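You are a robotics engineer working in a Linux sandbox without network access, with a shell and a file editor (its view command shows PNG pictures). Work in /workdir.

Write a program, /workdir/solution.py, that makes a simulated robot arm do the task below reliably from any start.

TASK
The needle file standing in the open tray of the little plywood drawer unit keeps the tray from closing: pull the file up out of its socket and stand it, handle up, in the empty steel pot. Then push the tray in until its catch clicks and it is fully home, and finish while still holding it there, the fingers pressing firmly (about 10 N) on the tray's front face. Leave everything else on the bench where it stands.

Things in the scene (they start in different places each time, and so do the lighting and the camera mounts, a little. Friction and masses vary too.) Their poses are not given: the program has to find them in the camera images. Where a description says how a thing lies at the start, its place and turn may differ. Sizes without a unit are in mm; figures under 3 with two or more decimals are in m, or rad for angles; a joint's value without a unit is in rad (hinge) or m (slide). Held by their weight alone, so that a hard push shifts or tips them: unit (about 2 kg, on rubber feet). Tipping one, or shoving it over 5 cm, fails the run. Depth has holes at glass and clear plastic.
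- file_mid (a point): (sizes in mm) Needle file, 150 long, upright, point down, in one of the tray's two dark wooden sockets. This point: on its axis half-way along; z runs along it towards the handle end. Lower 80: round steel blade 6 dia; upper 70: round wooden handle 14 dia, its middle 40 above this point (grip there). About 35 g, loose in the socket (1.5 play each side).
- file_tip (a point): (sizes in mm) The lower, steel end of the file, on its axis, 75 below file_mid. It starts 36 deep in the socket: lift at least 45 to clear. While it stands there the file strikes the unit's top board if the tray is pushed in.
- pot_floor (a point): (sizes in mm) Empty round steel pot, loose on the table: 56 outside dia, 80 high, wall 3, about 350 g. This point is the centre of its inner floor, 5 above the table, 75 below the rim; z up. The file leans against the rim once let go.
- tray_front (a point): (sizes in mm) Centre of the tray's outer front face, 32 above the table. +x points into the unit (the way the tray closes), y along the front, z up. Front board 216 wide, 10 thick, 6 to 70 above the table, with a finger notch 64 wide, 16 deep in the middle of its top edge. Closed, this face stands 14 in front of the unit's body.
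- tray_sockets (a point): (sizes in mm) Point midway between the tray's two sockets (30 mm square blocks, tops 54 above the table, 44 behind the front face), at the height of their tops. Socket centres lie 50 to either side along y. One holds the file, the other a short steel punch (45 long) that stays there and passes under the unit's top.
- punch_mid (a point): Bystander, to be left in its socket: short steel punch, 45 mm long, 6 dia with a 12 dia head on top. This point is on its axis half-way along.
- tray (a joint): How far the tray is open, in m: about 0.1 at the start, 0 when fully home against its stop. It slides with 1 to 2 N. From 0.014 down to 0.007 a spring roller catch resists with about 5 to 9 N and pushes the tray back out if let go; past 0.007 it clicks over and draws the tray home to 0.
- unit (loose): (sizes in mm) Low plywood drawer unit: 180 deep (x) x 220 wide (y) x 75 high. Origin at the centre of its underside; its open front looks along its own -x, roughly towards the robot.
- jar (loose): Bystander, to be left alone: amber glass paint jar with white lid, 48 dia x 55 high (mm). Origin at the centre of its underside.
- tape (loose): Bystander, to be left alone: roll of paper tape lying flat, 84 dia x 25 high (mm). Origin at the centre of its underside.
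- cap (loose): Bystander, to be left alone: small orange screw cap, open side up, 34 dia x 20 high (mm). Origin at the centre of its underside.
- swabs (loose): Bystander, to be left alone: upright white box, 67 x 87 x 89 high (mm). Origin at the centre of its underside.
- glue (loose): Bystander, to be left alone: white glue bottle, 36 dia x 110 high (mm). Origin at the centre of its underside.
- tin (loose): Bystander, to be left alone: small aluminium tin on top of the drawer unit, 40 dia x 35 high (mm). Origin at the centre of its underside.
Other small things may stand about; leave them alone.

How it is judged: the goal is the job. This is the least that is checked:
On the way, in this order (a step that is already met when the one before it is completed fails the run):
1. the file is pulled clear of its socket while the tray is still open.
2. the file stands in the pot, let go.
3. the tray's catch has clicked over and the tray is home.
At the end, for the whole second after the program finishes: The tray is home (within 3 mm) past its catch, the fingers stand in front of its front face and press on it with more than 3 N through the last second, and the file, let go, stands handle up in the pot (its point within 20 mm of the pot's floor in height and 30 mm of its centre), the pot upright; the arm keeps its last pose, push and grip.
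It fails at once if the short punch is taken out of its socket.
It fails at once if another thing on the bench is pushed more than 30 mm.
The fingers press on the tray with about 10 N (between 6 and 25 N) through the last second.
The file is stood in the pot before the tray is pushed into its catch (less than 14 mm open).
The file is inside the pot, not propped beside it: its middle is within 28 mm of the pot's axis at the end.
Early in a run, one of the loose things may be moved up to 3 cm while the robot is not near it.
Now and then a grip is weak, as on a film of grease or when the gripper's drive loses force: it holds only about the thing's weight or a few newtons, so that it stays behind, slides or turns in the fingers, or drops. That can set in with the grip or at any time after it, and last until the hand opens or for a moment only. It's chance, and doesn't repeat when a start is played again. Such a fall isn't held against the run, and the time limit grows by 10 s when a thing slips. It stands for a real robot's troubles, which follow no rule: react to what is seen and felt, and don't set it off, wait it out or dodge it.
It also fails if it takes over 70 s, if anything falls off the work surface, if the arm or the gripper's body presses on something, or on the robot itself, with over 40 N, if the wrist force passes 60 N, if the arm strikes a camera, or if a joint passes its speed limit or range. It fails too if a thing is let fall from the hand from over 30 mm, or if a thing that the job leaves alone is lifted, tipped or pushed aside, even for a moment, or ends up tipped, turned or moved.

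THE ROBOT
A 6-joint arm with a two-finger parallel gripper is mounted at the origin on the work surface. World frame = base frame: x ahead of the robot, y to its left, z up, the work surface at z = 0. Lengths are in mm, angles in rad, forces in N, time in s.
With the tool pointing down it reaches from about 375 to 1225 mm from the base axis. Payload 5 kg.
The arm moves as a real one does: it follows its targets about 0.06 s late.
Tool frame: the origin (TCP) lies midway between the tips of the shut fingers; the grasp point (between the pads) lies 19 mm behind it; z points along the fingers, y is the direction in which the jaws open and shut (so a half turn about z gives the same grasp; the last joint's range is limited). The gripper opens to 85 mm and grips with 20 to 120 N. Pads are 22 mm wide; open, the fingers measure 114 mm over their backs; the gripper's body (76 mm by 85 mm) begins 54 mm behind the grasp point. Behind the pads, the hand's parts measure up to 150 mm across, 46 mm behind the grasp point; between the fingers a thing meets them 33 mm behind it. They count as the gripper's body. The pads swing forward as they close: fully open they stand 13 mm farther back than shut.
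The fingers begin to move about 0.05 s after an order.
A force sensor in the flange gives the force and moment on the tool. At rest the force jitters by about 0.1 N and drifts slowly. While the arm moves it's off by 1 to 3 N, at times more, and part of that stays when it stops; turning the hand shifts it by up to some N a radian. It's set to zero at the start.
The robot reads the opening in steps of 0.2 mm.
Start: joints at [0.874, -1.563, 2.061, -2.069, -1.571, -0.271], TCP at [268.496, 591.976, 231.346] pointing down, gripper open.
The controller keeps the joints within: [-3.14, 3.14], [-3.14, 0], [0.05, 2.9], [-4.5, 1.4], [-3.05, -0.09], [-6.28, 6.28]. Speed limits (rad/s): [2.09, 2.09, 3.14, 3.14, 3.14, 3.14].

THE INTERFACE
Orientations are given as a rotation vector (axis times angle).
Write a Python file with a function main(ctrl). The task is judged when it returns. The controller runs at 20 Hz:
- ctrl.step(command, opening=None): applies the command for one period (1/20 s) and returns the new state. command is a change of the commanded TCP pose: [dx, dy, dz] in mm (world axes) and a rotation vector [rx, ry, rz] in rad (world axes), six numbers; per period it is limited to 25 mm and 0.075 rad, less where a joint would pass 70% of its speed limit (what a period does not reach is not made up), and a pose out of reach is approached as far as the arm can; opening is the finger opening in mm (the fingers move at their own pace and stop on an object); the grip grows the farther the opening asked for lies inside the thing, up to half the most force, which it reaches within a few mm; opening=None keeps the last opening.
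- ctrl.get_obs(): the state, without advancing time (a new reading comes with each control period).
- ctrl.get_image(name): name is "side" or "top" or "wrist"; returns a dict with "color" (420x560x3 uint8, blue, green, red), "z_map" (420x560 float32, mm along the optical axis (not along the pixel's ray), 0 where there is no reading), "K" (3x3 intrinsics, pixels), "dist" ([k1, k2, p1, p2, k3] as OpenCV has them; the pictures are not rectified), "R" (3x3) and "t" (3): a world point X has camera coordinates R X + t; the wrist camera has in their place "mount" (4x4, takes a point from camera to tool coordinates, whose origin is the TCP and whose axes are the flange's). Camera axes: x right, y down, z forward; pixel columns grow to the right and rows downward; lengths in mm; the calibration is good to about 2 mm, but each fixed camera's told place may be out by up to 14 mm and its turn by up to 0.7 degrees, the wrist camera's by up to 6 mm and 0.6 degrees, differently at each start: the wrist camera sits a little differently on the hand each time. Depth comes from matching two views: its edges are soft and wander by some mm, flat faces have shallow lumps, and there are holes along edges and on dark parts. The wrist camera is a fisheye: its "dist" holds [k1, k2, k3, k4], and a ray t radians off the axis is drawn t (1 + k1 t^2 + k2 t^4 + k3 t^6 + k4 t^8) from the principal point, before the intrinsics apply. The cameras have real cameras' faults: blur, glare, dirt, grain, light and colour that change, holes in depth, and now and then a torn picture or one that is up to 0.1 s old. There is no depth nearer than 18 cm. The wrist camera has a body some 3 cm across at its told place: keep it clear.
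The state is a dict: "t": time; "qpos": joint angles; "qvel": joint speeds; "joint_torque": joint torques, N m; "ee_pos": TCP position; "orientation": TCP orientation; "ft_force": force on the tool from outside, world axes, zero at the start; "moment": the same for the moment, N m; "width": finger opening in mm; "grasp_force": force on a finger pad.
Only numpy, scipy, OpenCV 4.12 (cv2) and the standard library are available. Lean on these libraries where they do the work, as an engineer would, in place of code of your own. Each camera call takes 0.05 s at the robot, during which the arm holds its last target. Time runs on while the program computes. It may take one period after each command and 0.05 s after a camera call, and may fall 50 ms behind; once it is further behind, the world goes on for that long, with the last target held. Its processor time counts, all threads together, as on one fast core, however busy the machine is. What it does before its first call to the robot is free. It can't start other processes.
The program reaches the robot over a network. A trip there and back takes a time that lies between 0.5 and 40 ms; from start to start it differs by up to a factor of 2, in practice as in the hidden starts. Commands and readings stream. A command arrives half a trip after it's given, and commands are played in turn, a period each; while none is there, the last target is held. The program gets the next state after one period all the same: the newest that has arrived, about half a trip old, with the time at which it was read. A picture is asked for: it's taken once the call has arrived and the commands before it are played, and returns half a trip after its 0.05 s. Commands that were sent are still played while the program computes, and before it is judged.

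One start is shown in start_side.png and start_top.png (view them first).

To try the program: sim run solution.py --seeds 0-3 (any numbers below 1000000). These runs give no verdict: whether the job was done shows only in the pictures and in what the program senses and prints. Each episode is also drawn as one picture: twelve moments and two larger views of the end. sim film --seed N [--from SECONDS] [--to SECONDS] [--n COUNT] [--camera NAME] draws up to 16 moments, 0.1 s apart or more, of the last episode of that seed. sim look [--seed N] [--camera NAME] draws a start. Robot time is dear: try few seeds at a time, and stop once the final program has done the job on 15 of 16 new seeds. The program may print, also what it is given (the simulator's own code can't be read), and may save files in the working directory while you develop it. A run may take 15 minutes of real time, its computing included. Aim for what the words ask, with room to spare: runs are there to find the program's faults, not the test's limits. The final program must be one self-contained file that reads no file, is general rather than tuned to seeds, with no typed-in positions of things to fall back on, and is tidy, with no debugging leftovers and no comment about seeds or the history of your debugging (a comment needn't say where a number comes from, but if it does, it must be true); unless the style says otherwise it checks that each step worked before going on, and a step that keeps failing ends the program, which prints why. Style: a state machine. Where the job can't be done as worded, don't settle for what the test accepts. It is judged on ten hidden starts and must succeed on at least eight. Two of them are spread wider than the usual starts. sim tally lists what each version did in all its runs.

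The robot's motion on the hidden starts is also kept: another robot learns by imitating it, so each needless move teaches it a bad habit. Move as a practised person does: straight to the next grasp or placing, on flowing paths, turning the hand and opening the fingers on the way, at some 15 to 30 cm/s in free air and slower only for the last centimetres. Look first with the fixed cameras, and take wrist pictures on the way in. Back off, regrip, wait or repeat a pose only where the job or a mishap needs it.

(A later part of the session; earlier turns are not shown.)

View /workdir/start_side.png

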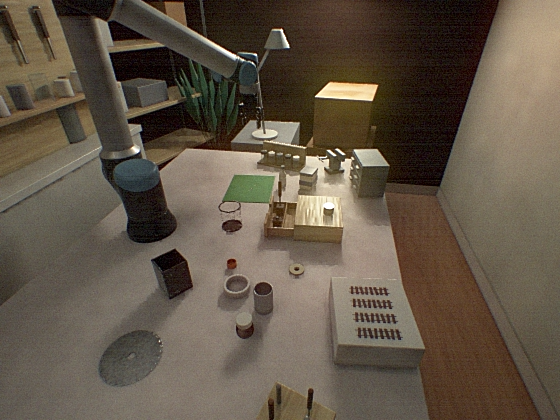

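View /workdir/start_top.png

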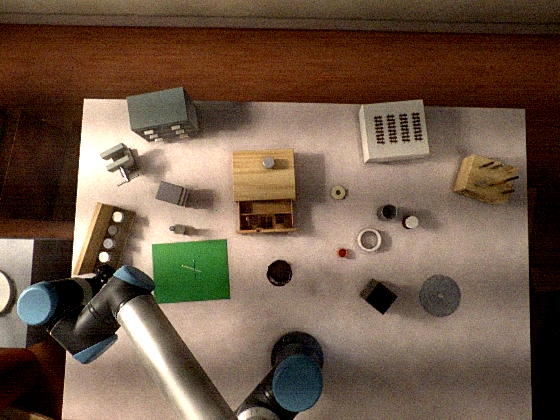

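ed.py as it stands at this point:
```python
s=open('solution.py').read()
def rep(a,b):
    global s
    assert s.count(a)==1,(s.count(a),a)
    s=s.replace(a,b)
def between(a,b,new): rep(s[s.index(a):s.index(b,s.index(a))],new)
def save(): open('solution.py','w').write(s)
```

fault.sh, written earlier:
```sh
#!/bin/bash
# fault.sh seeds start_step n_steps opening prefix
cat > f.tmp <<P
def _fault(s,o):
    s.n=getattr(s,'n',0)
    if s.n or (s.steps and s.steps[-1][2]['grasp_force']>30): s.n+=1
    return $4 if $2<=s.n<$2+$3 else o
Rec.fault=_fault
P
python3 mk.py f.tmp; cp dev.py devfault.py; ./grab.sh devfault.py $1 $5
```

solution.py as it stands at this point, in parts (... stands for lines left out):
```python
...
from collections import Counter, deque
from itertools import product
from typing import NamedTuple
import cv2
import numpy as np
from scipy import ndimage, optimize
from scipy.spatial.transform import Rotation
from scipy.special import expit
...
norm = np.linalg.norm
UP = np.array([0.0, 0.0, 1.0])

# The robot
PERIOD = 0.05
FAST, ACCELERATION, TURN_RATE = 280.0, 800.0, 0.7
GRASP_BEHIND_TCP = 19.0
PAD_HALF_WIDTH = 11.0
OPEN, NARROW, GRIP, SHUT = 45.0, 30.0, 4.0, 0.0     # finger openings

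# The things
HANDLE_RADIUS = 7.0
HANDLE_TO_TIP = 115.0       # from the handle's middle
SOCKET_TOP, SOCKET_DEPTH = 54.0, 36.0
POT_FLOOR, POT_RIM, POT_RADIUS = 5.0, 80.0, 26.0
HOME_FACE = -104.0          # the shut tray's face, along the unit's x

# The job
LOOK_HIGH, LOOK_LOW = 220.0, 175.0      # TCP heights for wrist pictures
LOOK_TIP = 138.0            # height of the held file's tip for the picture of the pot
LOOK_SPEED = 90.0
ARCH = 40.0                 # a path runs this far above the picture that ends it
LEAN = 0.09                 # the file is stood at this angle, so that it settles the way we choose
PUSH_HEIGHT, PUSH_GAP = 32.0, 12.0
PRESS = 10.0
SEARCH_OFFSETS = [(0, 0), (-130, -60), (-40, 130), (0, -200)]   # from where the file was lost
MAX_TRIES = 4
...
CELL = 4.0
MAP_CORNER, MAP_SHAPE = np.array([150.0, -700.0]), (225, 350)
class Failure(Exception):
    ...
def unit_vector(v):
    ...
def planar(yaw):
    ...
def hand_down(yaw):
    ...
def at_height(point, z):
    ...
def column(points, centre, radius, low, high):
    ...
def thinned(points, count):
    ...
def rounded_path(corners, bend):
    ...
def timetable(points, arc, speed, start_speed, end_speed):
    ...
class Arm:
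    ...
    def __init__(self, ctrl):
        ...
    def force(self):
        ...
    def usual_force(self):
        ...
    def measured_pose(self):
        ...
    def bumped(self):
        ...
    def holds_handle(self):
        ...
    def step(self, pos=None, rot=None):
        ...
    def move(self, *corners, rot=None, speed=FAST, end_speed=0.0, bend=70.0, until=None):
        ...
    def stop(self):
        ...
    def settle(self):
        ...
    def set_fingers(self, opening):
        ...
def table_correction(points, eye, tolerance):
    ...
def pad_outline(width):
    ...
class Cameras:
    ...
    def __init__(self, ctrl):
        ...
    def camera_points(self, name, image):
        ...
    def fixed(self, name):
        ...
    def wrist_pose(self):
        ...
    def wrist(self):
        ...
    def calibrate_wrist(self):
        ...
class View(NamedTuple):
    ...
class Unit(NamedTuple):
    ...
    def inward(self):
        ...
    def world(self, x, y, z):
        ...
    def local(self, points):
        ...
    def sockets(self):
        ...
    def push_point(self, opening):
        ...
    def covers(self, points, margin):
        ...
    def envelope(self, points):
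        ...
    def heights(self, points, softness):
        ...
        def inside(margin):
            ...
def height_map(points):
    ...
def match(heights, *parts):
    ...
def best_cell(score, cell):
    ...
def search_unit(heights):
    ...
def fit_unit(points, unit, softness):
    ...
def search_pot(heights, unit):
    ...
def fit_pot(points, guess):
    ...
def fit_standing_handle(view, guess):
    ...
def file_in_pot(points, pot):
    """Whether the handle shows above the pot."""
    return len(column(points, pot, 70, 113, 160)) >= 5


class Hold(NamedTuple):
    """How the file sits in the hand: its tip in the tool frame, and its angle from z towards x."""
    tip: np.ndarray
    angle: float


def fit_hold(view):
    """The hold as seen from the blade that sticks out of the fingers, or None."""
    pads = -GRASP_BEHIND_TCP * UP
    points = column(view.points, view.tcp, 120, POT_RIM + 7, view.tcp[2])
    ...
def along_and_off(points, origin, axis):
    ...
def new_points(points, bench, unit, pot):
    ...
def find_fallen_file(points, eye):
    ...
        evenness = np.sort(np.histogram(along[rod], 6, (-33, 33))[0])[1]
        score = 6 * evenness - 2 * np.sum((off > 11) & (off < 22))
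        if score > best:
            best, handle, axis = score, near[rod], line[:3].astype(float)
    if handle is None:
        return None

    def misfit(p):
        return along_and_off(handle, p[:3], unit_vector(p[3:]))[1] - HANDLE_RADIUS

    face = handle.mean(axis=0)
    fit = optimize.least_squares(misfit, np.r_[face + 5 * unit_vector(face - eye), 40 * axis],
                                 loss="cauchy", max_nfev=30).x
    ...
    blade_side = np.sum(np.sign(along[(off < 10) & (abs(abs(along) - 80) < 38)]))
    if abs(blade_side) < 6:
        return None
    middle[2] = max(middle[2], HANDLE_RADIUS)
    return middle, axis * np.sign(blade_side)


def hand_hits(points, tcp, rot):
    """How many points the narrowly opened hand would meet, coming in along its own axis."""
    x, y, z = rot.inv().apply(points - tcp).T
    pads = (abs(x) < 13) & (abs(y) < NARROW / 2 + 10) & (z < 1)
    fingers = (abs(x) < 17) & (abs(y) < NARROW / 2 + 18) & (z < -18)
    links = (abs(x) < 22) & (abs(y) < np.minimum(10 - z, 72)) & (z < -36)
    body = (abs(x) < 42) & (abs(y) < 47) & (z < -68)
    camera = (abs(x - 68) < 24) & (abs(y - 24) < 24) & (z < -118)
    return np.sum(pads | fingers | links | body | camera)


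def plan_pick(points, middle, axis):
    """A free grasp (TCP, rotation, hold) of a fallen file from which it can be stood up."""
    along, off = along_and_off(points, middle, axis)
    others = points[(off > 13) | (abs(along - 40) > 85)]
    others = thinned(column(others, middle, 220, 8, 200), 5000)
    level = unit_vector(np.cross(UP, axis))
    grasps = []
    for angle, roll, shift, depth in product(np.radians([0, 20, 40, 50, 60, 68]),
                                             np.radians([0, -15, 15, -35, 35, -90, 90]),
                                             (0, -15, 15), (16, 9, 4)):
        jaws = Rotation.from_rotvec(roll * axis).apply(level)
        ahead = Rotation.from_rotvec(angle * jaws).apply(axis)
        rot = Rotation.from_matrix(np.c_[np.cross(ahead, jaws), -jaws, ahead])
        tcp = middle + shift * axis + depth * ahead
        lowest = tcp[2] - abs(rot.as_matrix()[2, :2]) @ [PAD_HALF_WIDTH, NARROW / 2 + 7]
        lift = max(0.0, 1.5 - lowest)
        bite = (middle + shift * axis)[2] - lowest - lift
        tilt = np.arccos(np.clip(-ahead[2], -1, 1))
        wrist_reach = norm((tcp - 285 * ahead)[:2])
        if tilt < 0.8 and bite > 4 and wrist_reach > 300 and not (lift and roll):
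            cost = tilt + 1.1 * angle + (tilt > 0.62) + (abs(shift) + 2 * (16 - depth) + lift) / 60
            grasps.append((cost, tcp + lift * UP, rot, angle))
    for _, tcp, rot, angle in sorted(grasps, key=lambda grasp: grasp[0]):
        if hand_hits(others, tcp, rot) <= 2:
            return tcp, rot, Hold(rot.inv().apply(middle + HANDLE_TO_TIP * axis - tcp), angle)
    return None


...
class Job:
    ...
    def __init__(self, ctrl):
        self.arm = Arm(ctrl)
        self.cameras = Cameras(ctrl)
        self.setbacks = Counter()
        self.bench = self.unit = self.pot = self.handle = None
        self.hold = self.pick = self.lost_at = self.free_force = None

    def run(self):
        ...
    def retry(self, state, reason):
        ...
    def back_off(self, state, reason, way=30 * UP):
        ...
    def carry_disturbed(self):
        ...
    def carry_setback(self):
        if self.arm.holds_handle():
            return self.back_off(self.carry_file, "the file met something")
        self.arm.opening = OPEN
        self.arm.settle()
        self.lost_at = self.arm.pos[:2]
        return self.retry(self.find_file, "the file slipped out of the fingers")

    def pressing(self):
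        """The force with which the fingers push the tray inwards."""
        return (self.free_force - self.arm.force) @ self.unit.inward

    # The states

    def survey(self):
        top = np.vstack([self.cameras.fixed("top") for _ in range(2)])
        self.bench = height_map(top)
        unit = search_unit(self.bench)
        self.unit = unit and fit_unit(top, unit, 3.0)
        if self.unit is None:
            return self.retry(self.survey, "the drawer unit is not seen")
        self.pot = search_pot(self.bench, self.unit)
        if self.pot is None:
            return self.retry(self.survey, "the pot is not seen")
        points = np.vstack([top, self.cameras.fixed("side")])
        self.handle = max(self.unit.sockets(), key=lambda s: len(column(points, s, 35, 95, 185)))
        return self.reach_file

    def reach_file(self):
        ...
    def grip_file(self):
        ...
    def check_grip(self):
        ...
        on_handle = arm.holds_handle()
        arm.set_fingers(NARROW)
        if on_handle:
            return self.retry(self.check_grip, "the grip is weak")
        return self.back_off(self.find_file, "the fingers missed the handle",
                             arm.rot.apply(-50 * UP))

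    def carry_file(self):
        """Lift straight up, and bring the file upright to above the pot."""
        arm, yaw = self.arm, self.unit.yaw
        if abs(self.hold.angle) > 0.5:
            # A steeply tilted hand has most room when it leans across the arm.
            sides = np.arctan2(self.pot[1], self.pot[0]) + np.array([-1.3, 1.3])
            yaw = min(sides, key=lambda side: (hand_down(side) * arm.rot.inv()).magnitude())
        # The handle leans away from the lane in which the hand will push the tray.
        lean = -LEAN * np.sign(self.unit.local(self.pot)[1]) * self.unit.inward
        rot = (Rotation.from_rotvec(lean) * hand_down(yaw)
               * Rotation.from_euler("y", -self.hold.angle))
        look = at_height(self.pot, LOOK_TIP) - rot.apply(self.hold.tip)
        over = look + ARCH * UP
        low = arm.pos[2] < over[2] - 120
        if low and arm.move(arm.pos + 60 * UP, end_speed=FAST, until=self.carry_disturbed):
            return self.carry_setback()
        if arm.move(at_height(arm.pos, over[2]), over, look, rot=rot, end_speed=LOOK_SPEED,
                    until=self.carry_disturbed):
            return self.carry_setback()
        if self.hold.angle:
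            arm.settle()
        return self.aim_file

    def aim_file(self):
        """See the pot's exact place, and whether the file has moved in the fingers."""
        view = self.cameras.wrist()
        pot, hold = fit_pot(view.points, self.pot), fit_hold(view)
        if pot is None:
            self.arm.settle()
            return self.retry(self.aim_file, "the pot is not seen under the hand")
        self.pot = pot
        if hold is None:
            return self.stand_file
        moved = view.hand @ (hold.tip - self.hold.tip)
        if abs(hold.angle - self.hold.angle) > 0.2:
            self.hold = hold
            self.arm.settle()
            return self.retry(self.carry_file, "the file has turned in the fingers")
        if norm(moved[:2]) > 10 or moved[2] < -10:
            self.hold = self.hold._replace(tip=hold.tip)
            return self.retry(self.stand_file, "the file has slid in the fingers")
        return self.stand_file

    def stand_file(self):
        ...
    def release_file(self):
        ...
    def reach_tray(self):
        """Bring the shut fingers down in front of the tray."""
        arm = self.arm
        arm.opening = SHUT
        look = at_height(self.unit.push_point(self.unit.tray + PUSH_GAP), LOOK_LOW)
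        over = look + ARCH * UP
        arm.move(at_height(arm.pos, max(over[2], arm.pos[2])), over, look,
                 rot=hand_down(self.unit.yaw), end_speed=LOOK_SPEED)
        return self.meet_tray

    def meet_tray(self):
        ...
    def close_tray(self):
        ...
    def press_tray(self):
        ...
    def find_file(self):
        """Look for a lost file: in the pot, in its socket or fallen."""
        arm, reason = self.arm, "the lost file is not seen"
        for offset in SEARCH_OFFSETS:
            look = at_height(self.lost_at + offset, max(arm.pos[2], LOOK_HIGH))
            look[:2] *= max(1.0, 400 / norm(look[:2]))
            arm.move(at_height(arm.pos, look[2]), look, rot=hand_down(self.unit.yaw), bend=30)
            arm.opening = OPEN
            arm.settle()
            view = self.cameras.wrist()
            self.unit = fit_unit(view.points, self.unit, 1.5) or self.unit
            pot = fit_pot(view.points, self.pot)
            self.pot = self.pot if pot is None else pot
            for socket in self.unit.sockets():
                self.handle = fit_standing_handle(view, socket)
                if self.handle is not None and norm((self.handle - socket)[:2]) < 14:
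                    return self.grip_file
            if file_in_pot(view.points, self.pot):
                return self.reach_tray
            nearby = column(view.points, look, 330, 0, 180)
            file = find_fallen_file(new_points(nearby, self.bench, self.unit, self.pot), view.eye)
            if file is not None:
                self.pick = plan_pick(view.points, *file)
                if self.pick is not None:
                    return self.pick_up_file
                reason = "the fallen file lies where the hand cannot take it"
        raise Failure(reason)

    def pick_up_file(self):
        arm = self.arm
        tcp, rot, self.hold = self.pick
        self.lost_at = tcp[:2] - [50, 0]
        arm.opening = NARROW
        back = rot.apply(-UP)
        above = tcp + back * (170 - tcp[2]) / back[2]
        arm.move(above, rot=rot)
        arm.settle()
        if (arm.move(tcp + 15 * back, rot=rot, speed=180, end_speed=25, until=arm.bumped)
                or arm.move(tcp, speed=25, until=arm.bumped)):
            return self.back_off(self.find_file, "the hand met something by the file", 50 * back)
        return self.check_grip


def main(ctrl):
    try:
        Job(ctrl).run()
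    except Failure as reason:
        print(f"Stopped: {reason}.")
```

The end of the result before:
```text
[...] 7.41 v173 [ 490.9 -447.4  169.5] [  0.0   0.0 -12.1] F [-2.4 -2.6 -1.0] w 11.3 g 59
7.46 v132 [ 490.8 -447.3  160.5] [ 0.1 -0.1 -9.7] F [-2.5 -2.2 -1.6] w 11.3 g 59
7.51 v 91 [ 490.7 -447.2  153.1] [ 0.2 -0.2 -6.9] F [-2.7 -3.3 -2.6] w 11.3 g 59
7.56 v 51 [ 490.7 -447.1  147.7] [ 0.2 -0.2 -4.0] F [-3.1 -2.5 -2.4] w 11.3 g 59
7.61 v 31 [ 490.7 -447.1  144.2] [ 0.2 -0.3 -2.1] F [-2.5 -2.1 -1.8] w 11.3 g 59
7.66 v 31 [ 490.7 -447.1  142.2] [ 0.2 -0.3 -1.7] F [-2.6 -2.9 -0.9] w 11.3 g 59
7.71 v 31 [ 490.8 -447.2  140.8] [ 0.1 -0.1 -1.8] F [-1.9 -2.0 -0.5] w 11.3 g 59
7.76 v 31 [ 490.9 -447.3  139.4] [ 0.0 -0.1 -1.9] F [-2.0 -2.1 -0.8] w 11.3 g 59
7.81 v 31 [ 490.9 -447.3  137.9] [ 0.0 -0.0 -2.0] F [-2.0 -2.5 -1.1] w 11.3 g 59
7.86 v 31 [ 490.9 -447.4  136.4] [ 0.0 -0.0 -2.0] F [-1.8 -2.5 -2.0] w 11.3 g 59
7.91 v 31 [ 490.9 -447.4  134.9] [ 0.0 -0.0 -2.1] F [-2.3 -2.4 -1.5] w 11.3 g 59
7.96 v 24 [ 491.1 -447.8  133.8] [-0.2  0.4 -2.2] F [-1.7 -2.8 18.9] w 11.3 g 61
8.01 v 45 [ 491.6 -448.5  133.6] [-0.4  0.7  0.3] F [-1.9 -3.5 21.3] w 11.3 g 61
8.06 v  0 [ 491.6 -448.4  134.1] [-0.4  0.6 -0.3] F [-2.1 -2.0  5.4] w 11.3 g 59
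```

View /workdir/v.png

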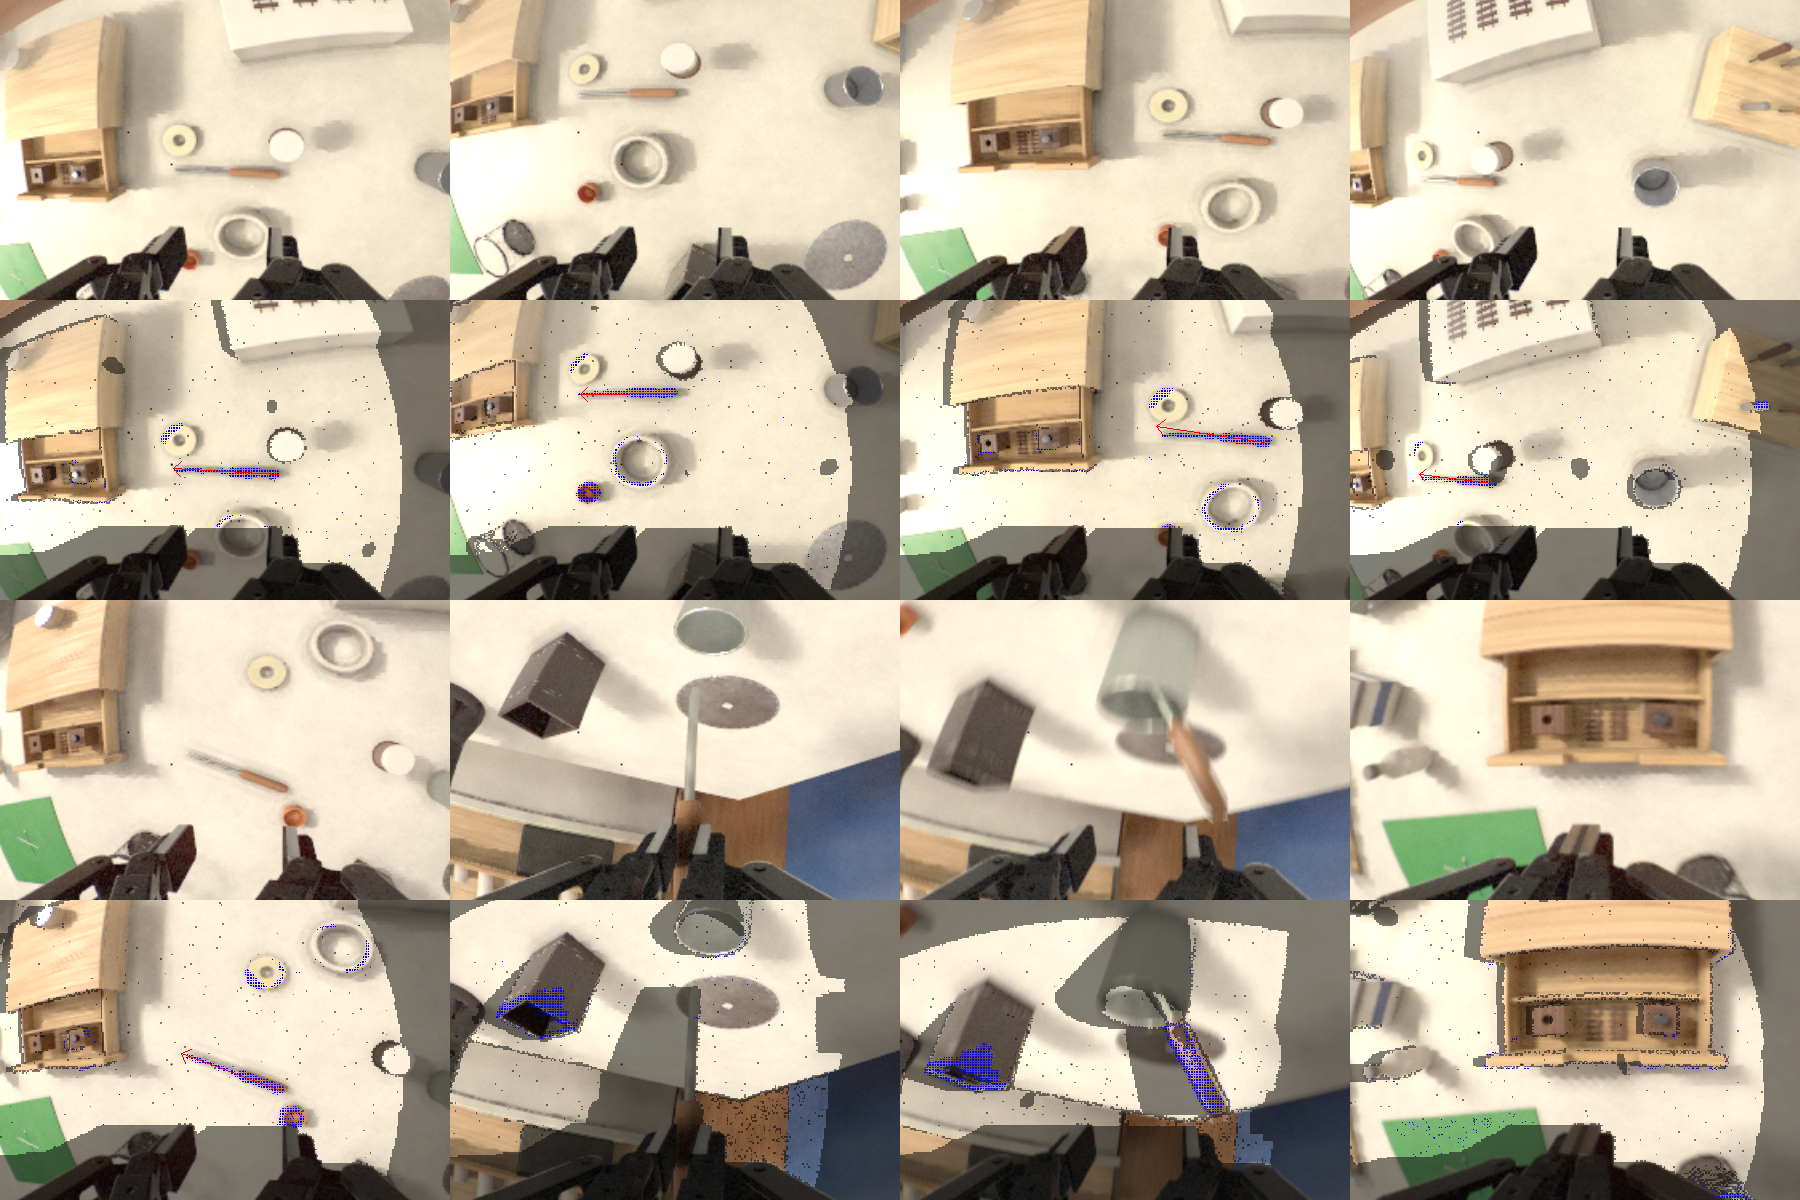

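```bash
cd /workdir; python3 - <<'E'
from ed import *
rep("45.0, 30.0, 4.0, 0.0","45.0, 26.0, 4.0, 0.0")
rep("HANDLE_RADIUS = 7.0","HANDLE_RADIUS, HANDLE_HALF, BLADE_RADIUS = 7.0, 35.0, 3.0")
rep("np.minimum(10 - z, 72)","np.minimum(-0.9 * z, 70)")
rep("(0, -15, 15), (16, 9, 4)","(0, -12, 12, -24, 24), (16, 9, 4)")
between("    def misfit(p):","def hand_hits",'''    # The blade is on the side where the rod goes on; the handle's butt ends the other side.
    face = handle.mean(axis=0)
    along, off = along_and_off(points, face, axis)
    blade_side = np.sum(np.sign(along[(off < 10) & (abs(abs(along) - 85) < 35)]))
    if abs(blade_side) < 6:
        return None
    axis, along = axis * np.sign(blade_side), along * np.sign(blade_side)
    rod = (off < 10) & (along > -65) & (along < HANDLE_TO_TIP)
    shift = np.percentile(along[rod], 1) + HANDLE_HALF
    radii = np.where(along[rod] < shift + HANDLE_HALF, HANDLE_RADIUS, BLADE_RADIUS)
    face = face + shift * axis
    fit = optimize.least_squares(
        lambda p: along_and_off(points[rod], p[:3], unit_vector(p[3:]))[1] - radii,
        np.r_[face + 5 * unit_vector(face - eye), 40 * axis], loss="cauchy", max_nfev=30).x
    axis = unit_vector(fit[3:])
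    middle = fit[:3] + axis * ((face - fit[:3]) @ axis)
    return at_height(middle, max(middle[2], HANDLE_RADIUS)), axis


''')
between("    def carry_file","        over = look + ARCH",'''    def carry_file(self):
        """Lift straight up, and bring the file upright to above the pot."""
        arm, rot = self.arm, self.standing_rotation()
        look = at_height(self.pot, LOOK_TIP) - rot.apply(self.hold.tip)
        if self.hold.crosswise:
            look -= 70 * at_height(rot.apply(UP), 0)    # keeps the pot in the camera's view
''')
rep('''    def pressing(self):''','''    def standing_rotation(self):
        """The hand's rotation for standing the file, leaning away from the tray's lane."""
        lean = Rotation.from_rotvec(-LEAN * np.sign(self.unit.local(self.pot)[1]) * self.unit.inward)
        upright = Rotation.from_euler("y", -self.hold.angle)
        if not self.hold.crosswise:
            return lean * hand_down(self.unit.yaw) * upright

        def cost(rot):
            tcp = at_height(self.pot, -10) - rot.apply(self.hold.tip)
            return hand_hits(self.tall_things, tcp, rot) + (rot * self.arm.rot.inv()).magnitude()

        # A steeply tilted hand stays within the wrist's range when it leans across the arm.
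        yaws = np.arctan2(self.pot[1], self.pot[0]) + np.array([-1.8, -1.2, 1.2, 1.8])
        return min((lean * hand_down(yaw) * upright for yaw in yaws), key=cost)

    def fallen_file(self, view):
        nearby = column(view.points, view.tcp, 330, 0, 180)
        return find_fallen_file(new_points(nearby, self.bench, self.unit, self.pot), view.eye)

    def pressing(self):''')
rep("    angle: float\n",'''    angle: float

    @property
    def crosswise(self):
        """Held across the fingers, as after picking it up; its blade is then too near for depth."""
        return abs(self.angle) > 0.6
''')
rep("pot, hold = fit_pot(view.points, self.pot), fit_hold(view)","pot = fit_pot(view.points, self.pot)")
rep("        self.pot = pot\n        if hold is None:","        self.pot = pot\n        hold = None if self.hold.crosswise else fit_hold(view)\n        if hold is None:")
rep("        self.bench = height_map(top)\n","        self.bench = height_map(top)\n        self.tall_things = top[(top[:, 2] > 60) & (top[:, 2] < 220)][::4]\n")
rep("self.bench = self.unit = self.pot","self.bench = self.tall_things = self.unit = self.pot")
between("            nearby = column(view.points, look","            if file is not None","            file = self.fallen_file(view)\n")
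between("    def pick_up_file","        if (arm.move(tcp + 15",'''    def pick_up_file(self):
        """Line the hand up with the fallen file, look whether it has rolled on, and take it."""
        arm = self.arm
        aimed, rot, _ = self.pick
        self.lost_at = aimed[:2]
        arm.opening = NARROW
        back = rot.apply(-UP)
        arm.move(aimed + back * max(50, (170 - aimed[2]) / back[2]), rot=rot)
        arm.settle()
        view = self.cameras.wrist()
        file = self.fallen_file(view)
        if file is not None and along_and_off(self.file[0][None], *file)[1][0] > 3:
            self.file, self.pick = file, plan_pick(view.points, *file)
            return self.retry(self.pick_up_file if self.pick else self.find_file,
                              "the fallen file has moved")
        tcp, _, self.hold = self.pick
''')
rep('''            file = self.fallen_file(view)
            if file is not None:
                self.pick = plan_pick(view.points, *file)''','''            self.file = self.fallen_file(view)
            if self.file is not None:
                self.pick = plan_pick(view.points, *self.file)''')
rep("aimed, rot, _ = self.pick","tcp, rot, self.hold = self.pick");rep("        tcp, _, self.hold = self.pick\n","")
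import ed; ed.s=ed.s.replace("aimed","tcp")
rep("self.hold = self.pick = self.lost_at","self.hold = self.file = self.pick = self.lost_at")
save()
E
python3 rp.py c10 c13 | grep file; ./fault.sh 10 32 6 17 c; ./fault.sh 0,1,5 17 6 17 d;  python3 rp.py d0 d1 d5
```

View /workdir/v.png

```text
    file [ 544.7 -238.4    7. ] [0.13, 0.99, -0.0] None
    file [ 547.  -238.5    7. ] [0.15, 0.99, -0.02] None
    file [ 548.8 -237.8    7. ] [0.14, 0.99, -0.01] None
    file [ 548.  -237.6    7. ] [0.16, 0.99, 0.02] None
    file [ 441.9 -125.3    7. ] [0.42, 0.91, -0.01] (array([ 445.1, -118.2,    6.9]), np.float64(59.99999999999999), np.float64(29.23978929356995))
seed 10: ran (13.64 s, 0.53 s of it while the program computed)
  peaks (forces smoothed over 0.04 s; joint_speed as a share of its limit): {'wrist_N': 2.41, 'joint_speed': 0.26}
  printed:
      0.0 s  survey
      0.0 s  reach_file
      2.8 s  grip_file
      3.6 s  check_grip
      4.0 s  carry_file
             the file slipped out of the fingers
      6.3 s  find_file
    Stopped: the fallen file lies where the hand cannot take it.
    hold drift [-0.1  0.2  0.4] pad 0.0
    data/c_1799217729057151670.pkl
seed 10 drawn, picture: /workdir/pics/film_32_10.png
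1 run
seed 0: ran (25.63 s, 0.45 s of it while the program computed)
  peaks (forces smoothed over 0.04 s; joint_speed as a share of its limit): {'wrist_N': 14.73, 'joint_speed': 0.38}
  printed:
      0.0 s  survey
      0.0 s  reach_file
      2.7 s  grip_file
      3.5 s  check_grip
      3.8 s  carry_file
             the file slipped out of the fingers
      5.4 s  find_file
      5.7 s  pick_up_file
             the fallen file has moved
      9.3 s  pick_up_file
     12.1 s  check_grip
     12.4 s  carry_file
     15.4 s  aim_file
     15.4 s  stand_file
     17.3 s  release_file
     18.0 s  reach_tray
     20.4 s  meet_tray
     21.2 s  close_tray
     22.6 s  press_tray
    Done: the file stands in the pot, the tray is held home with 9.9 N.
    hold drift [-0.1  0.  -0.3] pad 4.8
    data/c_1799217774482090630.pkl
seed 1: ran (24.83 s, 0.33 s of it while the program computed)
  peaks (forces smoothed over 0.04 s; joint_speed as a share of its limit): {'wrist_N': 13.08, 'joint_speed': 0.38}
  printed:
      0.0 s  survey
      0.0 s  reach_file
      3.0 s  grip_file
      3.9 s  check_grip
      4.2 s  carry_file
             the file slipped out of the fingers
      5.8 s  find_file
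      6.0 s  pick_up_file
     10.4 s  check_grip
     10.7 s  carry_file
     13.5 s  aim_file
     13.5 s  stand_file
     16.3 s  release_file
     17.0 s  reach_tray
     19.4 s  meet_tray
     20.2 s  close_tray
     21.6 s  press_tray
    Done: the file stands in the pot, the tray is held home with 10.0 N.
    hold drift [ 0.1 -0.2  0.1] pad 5.0
    data/c_1799217775324651311.pkl
seed 5: ran (25.06 s, 0.36 s of it while the program computed)
  peaks (forces smoothed over 0.04 s; joint_speed as a share of its limit): {'wrist_N': 12.59, 'joint_speed': 0.35}
  printed:
      0.0 s  survey
      0.0 s  reach_file
      2.8 s  grip_file
      3.6 s  check_grip
      4.0 s  carry_file
             the file slipped out of the fingers
      5.5 s  find_file
      5.8 s  pick_up_file
     10.6 s  check_grip
     10.8 s  carry_file
     13.8 s  aim_file
     13.8 s  stand_file
     15.7 s  release_file
     16.4 s  reach_tray
     19.4 s  meet_tray
     20.3 s  close_tray
     21.7 s  press_tray
    Done: the file stands in the pot, the tray is held home with 9.6 N.
    hold drift [ 0.1  0.1 -0. ] pad 4.7
    data/c_1799217779404266096.pkl
seed 0 drawn, picture: /workdir/pics/film_35_0.png
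seed 1 drawn, picture: /workdir/pics/film_35_1.png
seed 5 drawn, picture: /workdir/pics/film_35_5.png
3 run
d0 5.7 [514.4 -28.4 274.4] unit [-0.2  0.1 -0.  -0. ] pot None
    file [ 546.8 -125.2    7. ] [-0.54, 0.84, -0.02] (array([ 542.6, -118.7,    6.8]), np.float64(59.99999999999999), np.float64(28.83567615522728))
d0 9.4 [ 591.3 -194.3  170.1] unit [-12.2   3.5   0.   -8.5] pot None
    file [ 513.4 -140.7    7. ] [-0.54, 0.84, -0.01] (array([ 509.2, -134. ,    6.9]), np.float64(59.99999999999999), np.float64(29.502251614366696))
d0 10.2 [ 558.7 -211.9  170.2] unit [-6.6  3.5  0.  -2.9] pot None
    file [ 513.3 -140.4    7. ] [-0.54, 0.84, -0.01] (array([ 509.1, -133.7,    6.9]), np.float64(59.99999999999999), np.float64(29.369192496625743))
d0 15.5 [ 579.1 -352.7  245.3] unit None pot [ 546.5 -383.1]
d1 6.1 [ 624.8 -109.3  274.4] unit [-1.5  1.1  0.  -0.9] pot [ 660.1 -207.7]
    file [ 626.4 -112.3    7. ] [-0.29, 0.96, -0.03] (array([ 624.8, -106.9,    5.3]), np.float64(68.0), np.float64(20.289195251006827))
d1 8.7 [ 642.4 -165.5  169.9] unit [-5.7  3.7  0.  -1.9] pot None
    file [ 624.2 -108.9    7. ] [-0.3, 0.95, -0.01] (array([ 621.8, -101.4,    6.9]), np.float64(59.99999999999999), np.float64(29.40291653515102))
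d1 13.5 [ 668.8 -156.2  248.7] unit None pot [ 658.2 -204.8]
d1 17.1 [ 661.8 -215.7  167.2] unit None pot None
d5 5.9 [585.6 -15.4 273.9] unit [ 0.6 -0.7  0.   0.2] pot None
    file [564.8 -84.7   7. ] [-0.2, -0.98, -0.02] (array([563.7, -90.3,   5.4]), np.float64(68.0), np.float64(20.881837635228152))
d5 8.8 [576. -29. 170.] unit None pot [ 547.2 -283.9]
    file [562.1 -86.3   7. ] [-0.2, -0.98, -0.01] (array([560.5, -94.1,   6.9]), np.float64(59.99999999999999), np.float64(29.533124173094883))
d5 13.9 [ 566.8 -375.1  246.5] unit None pot [ 548.7 -285.5]
d5 16.5 [ 549.  -294.1  166.6] unit None pot None
```

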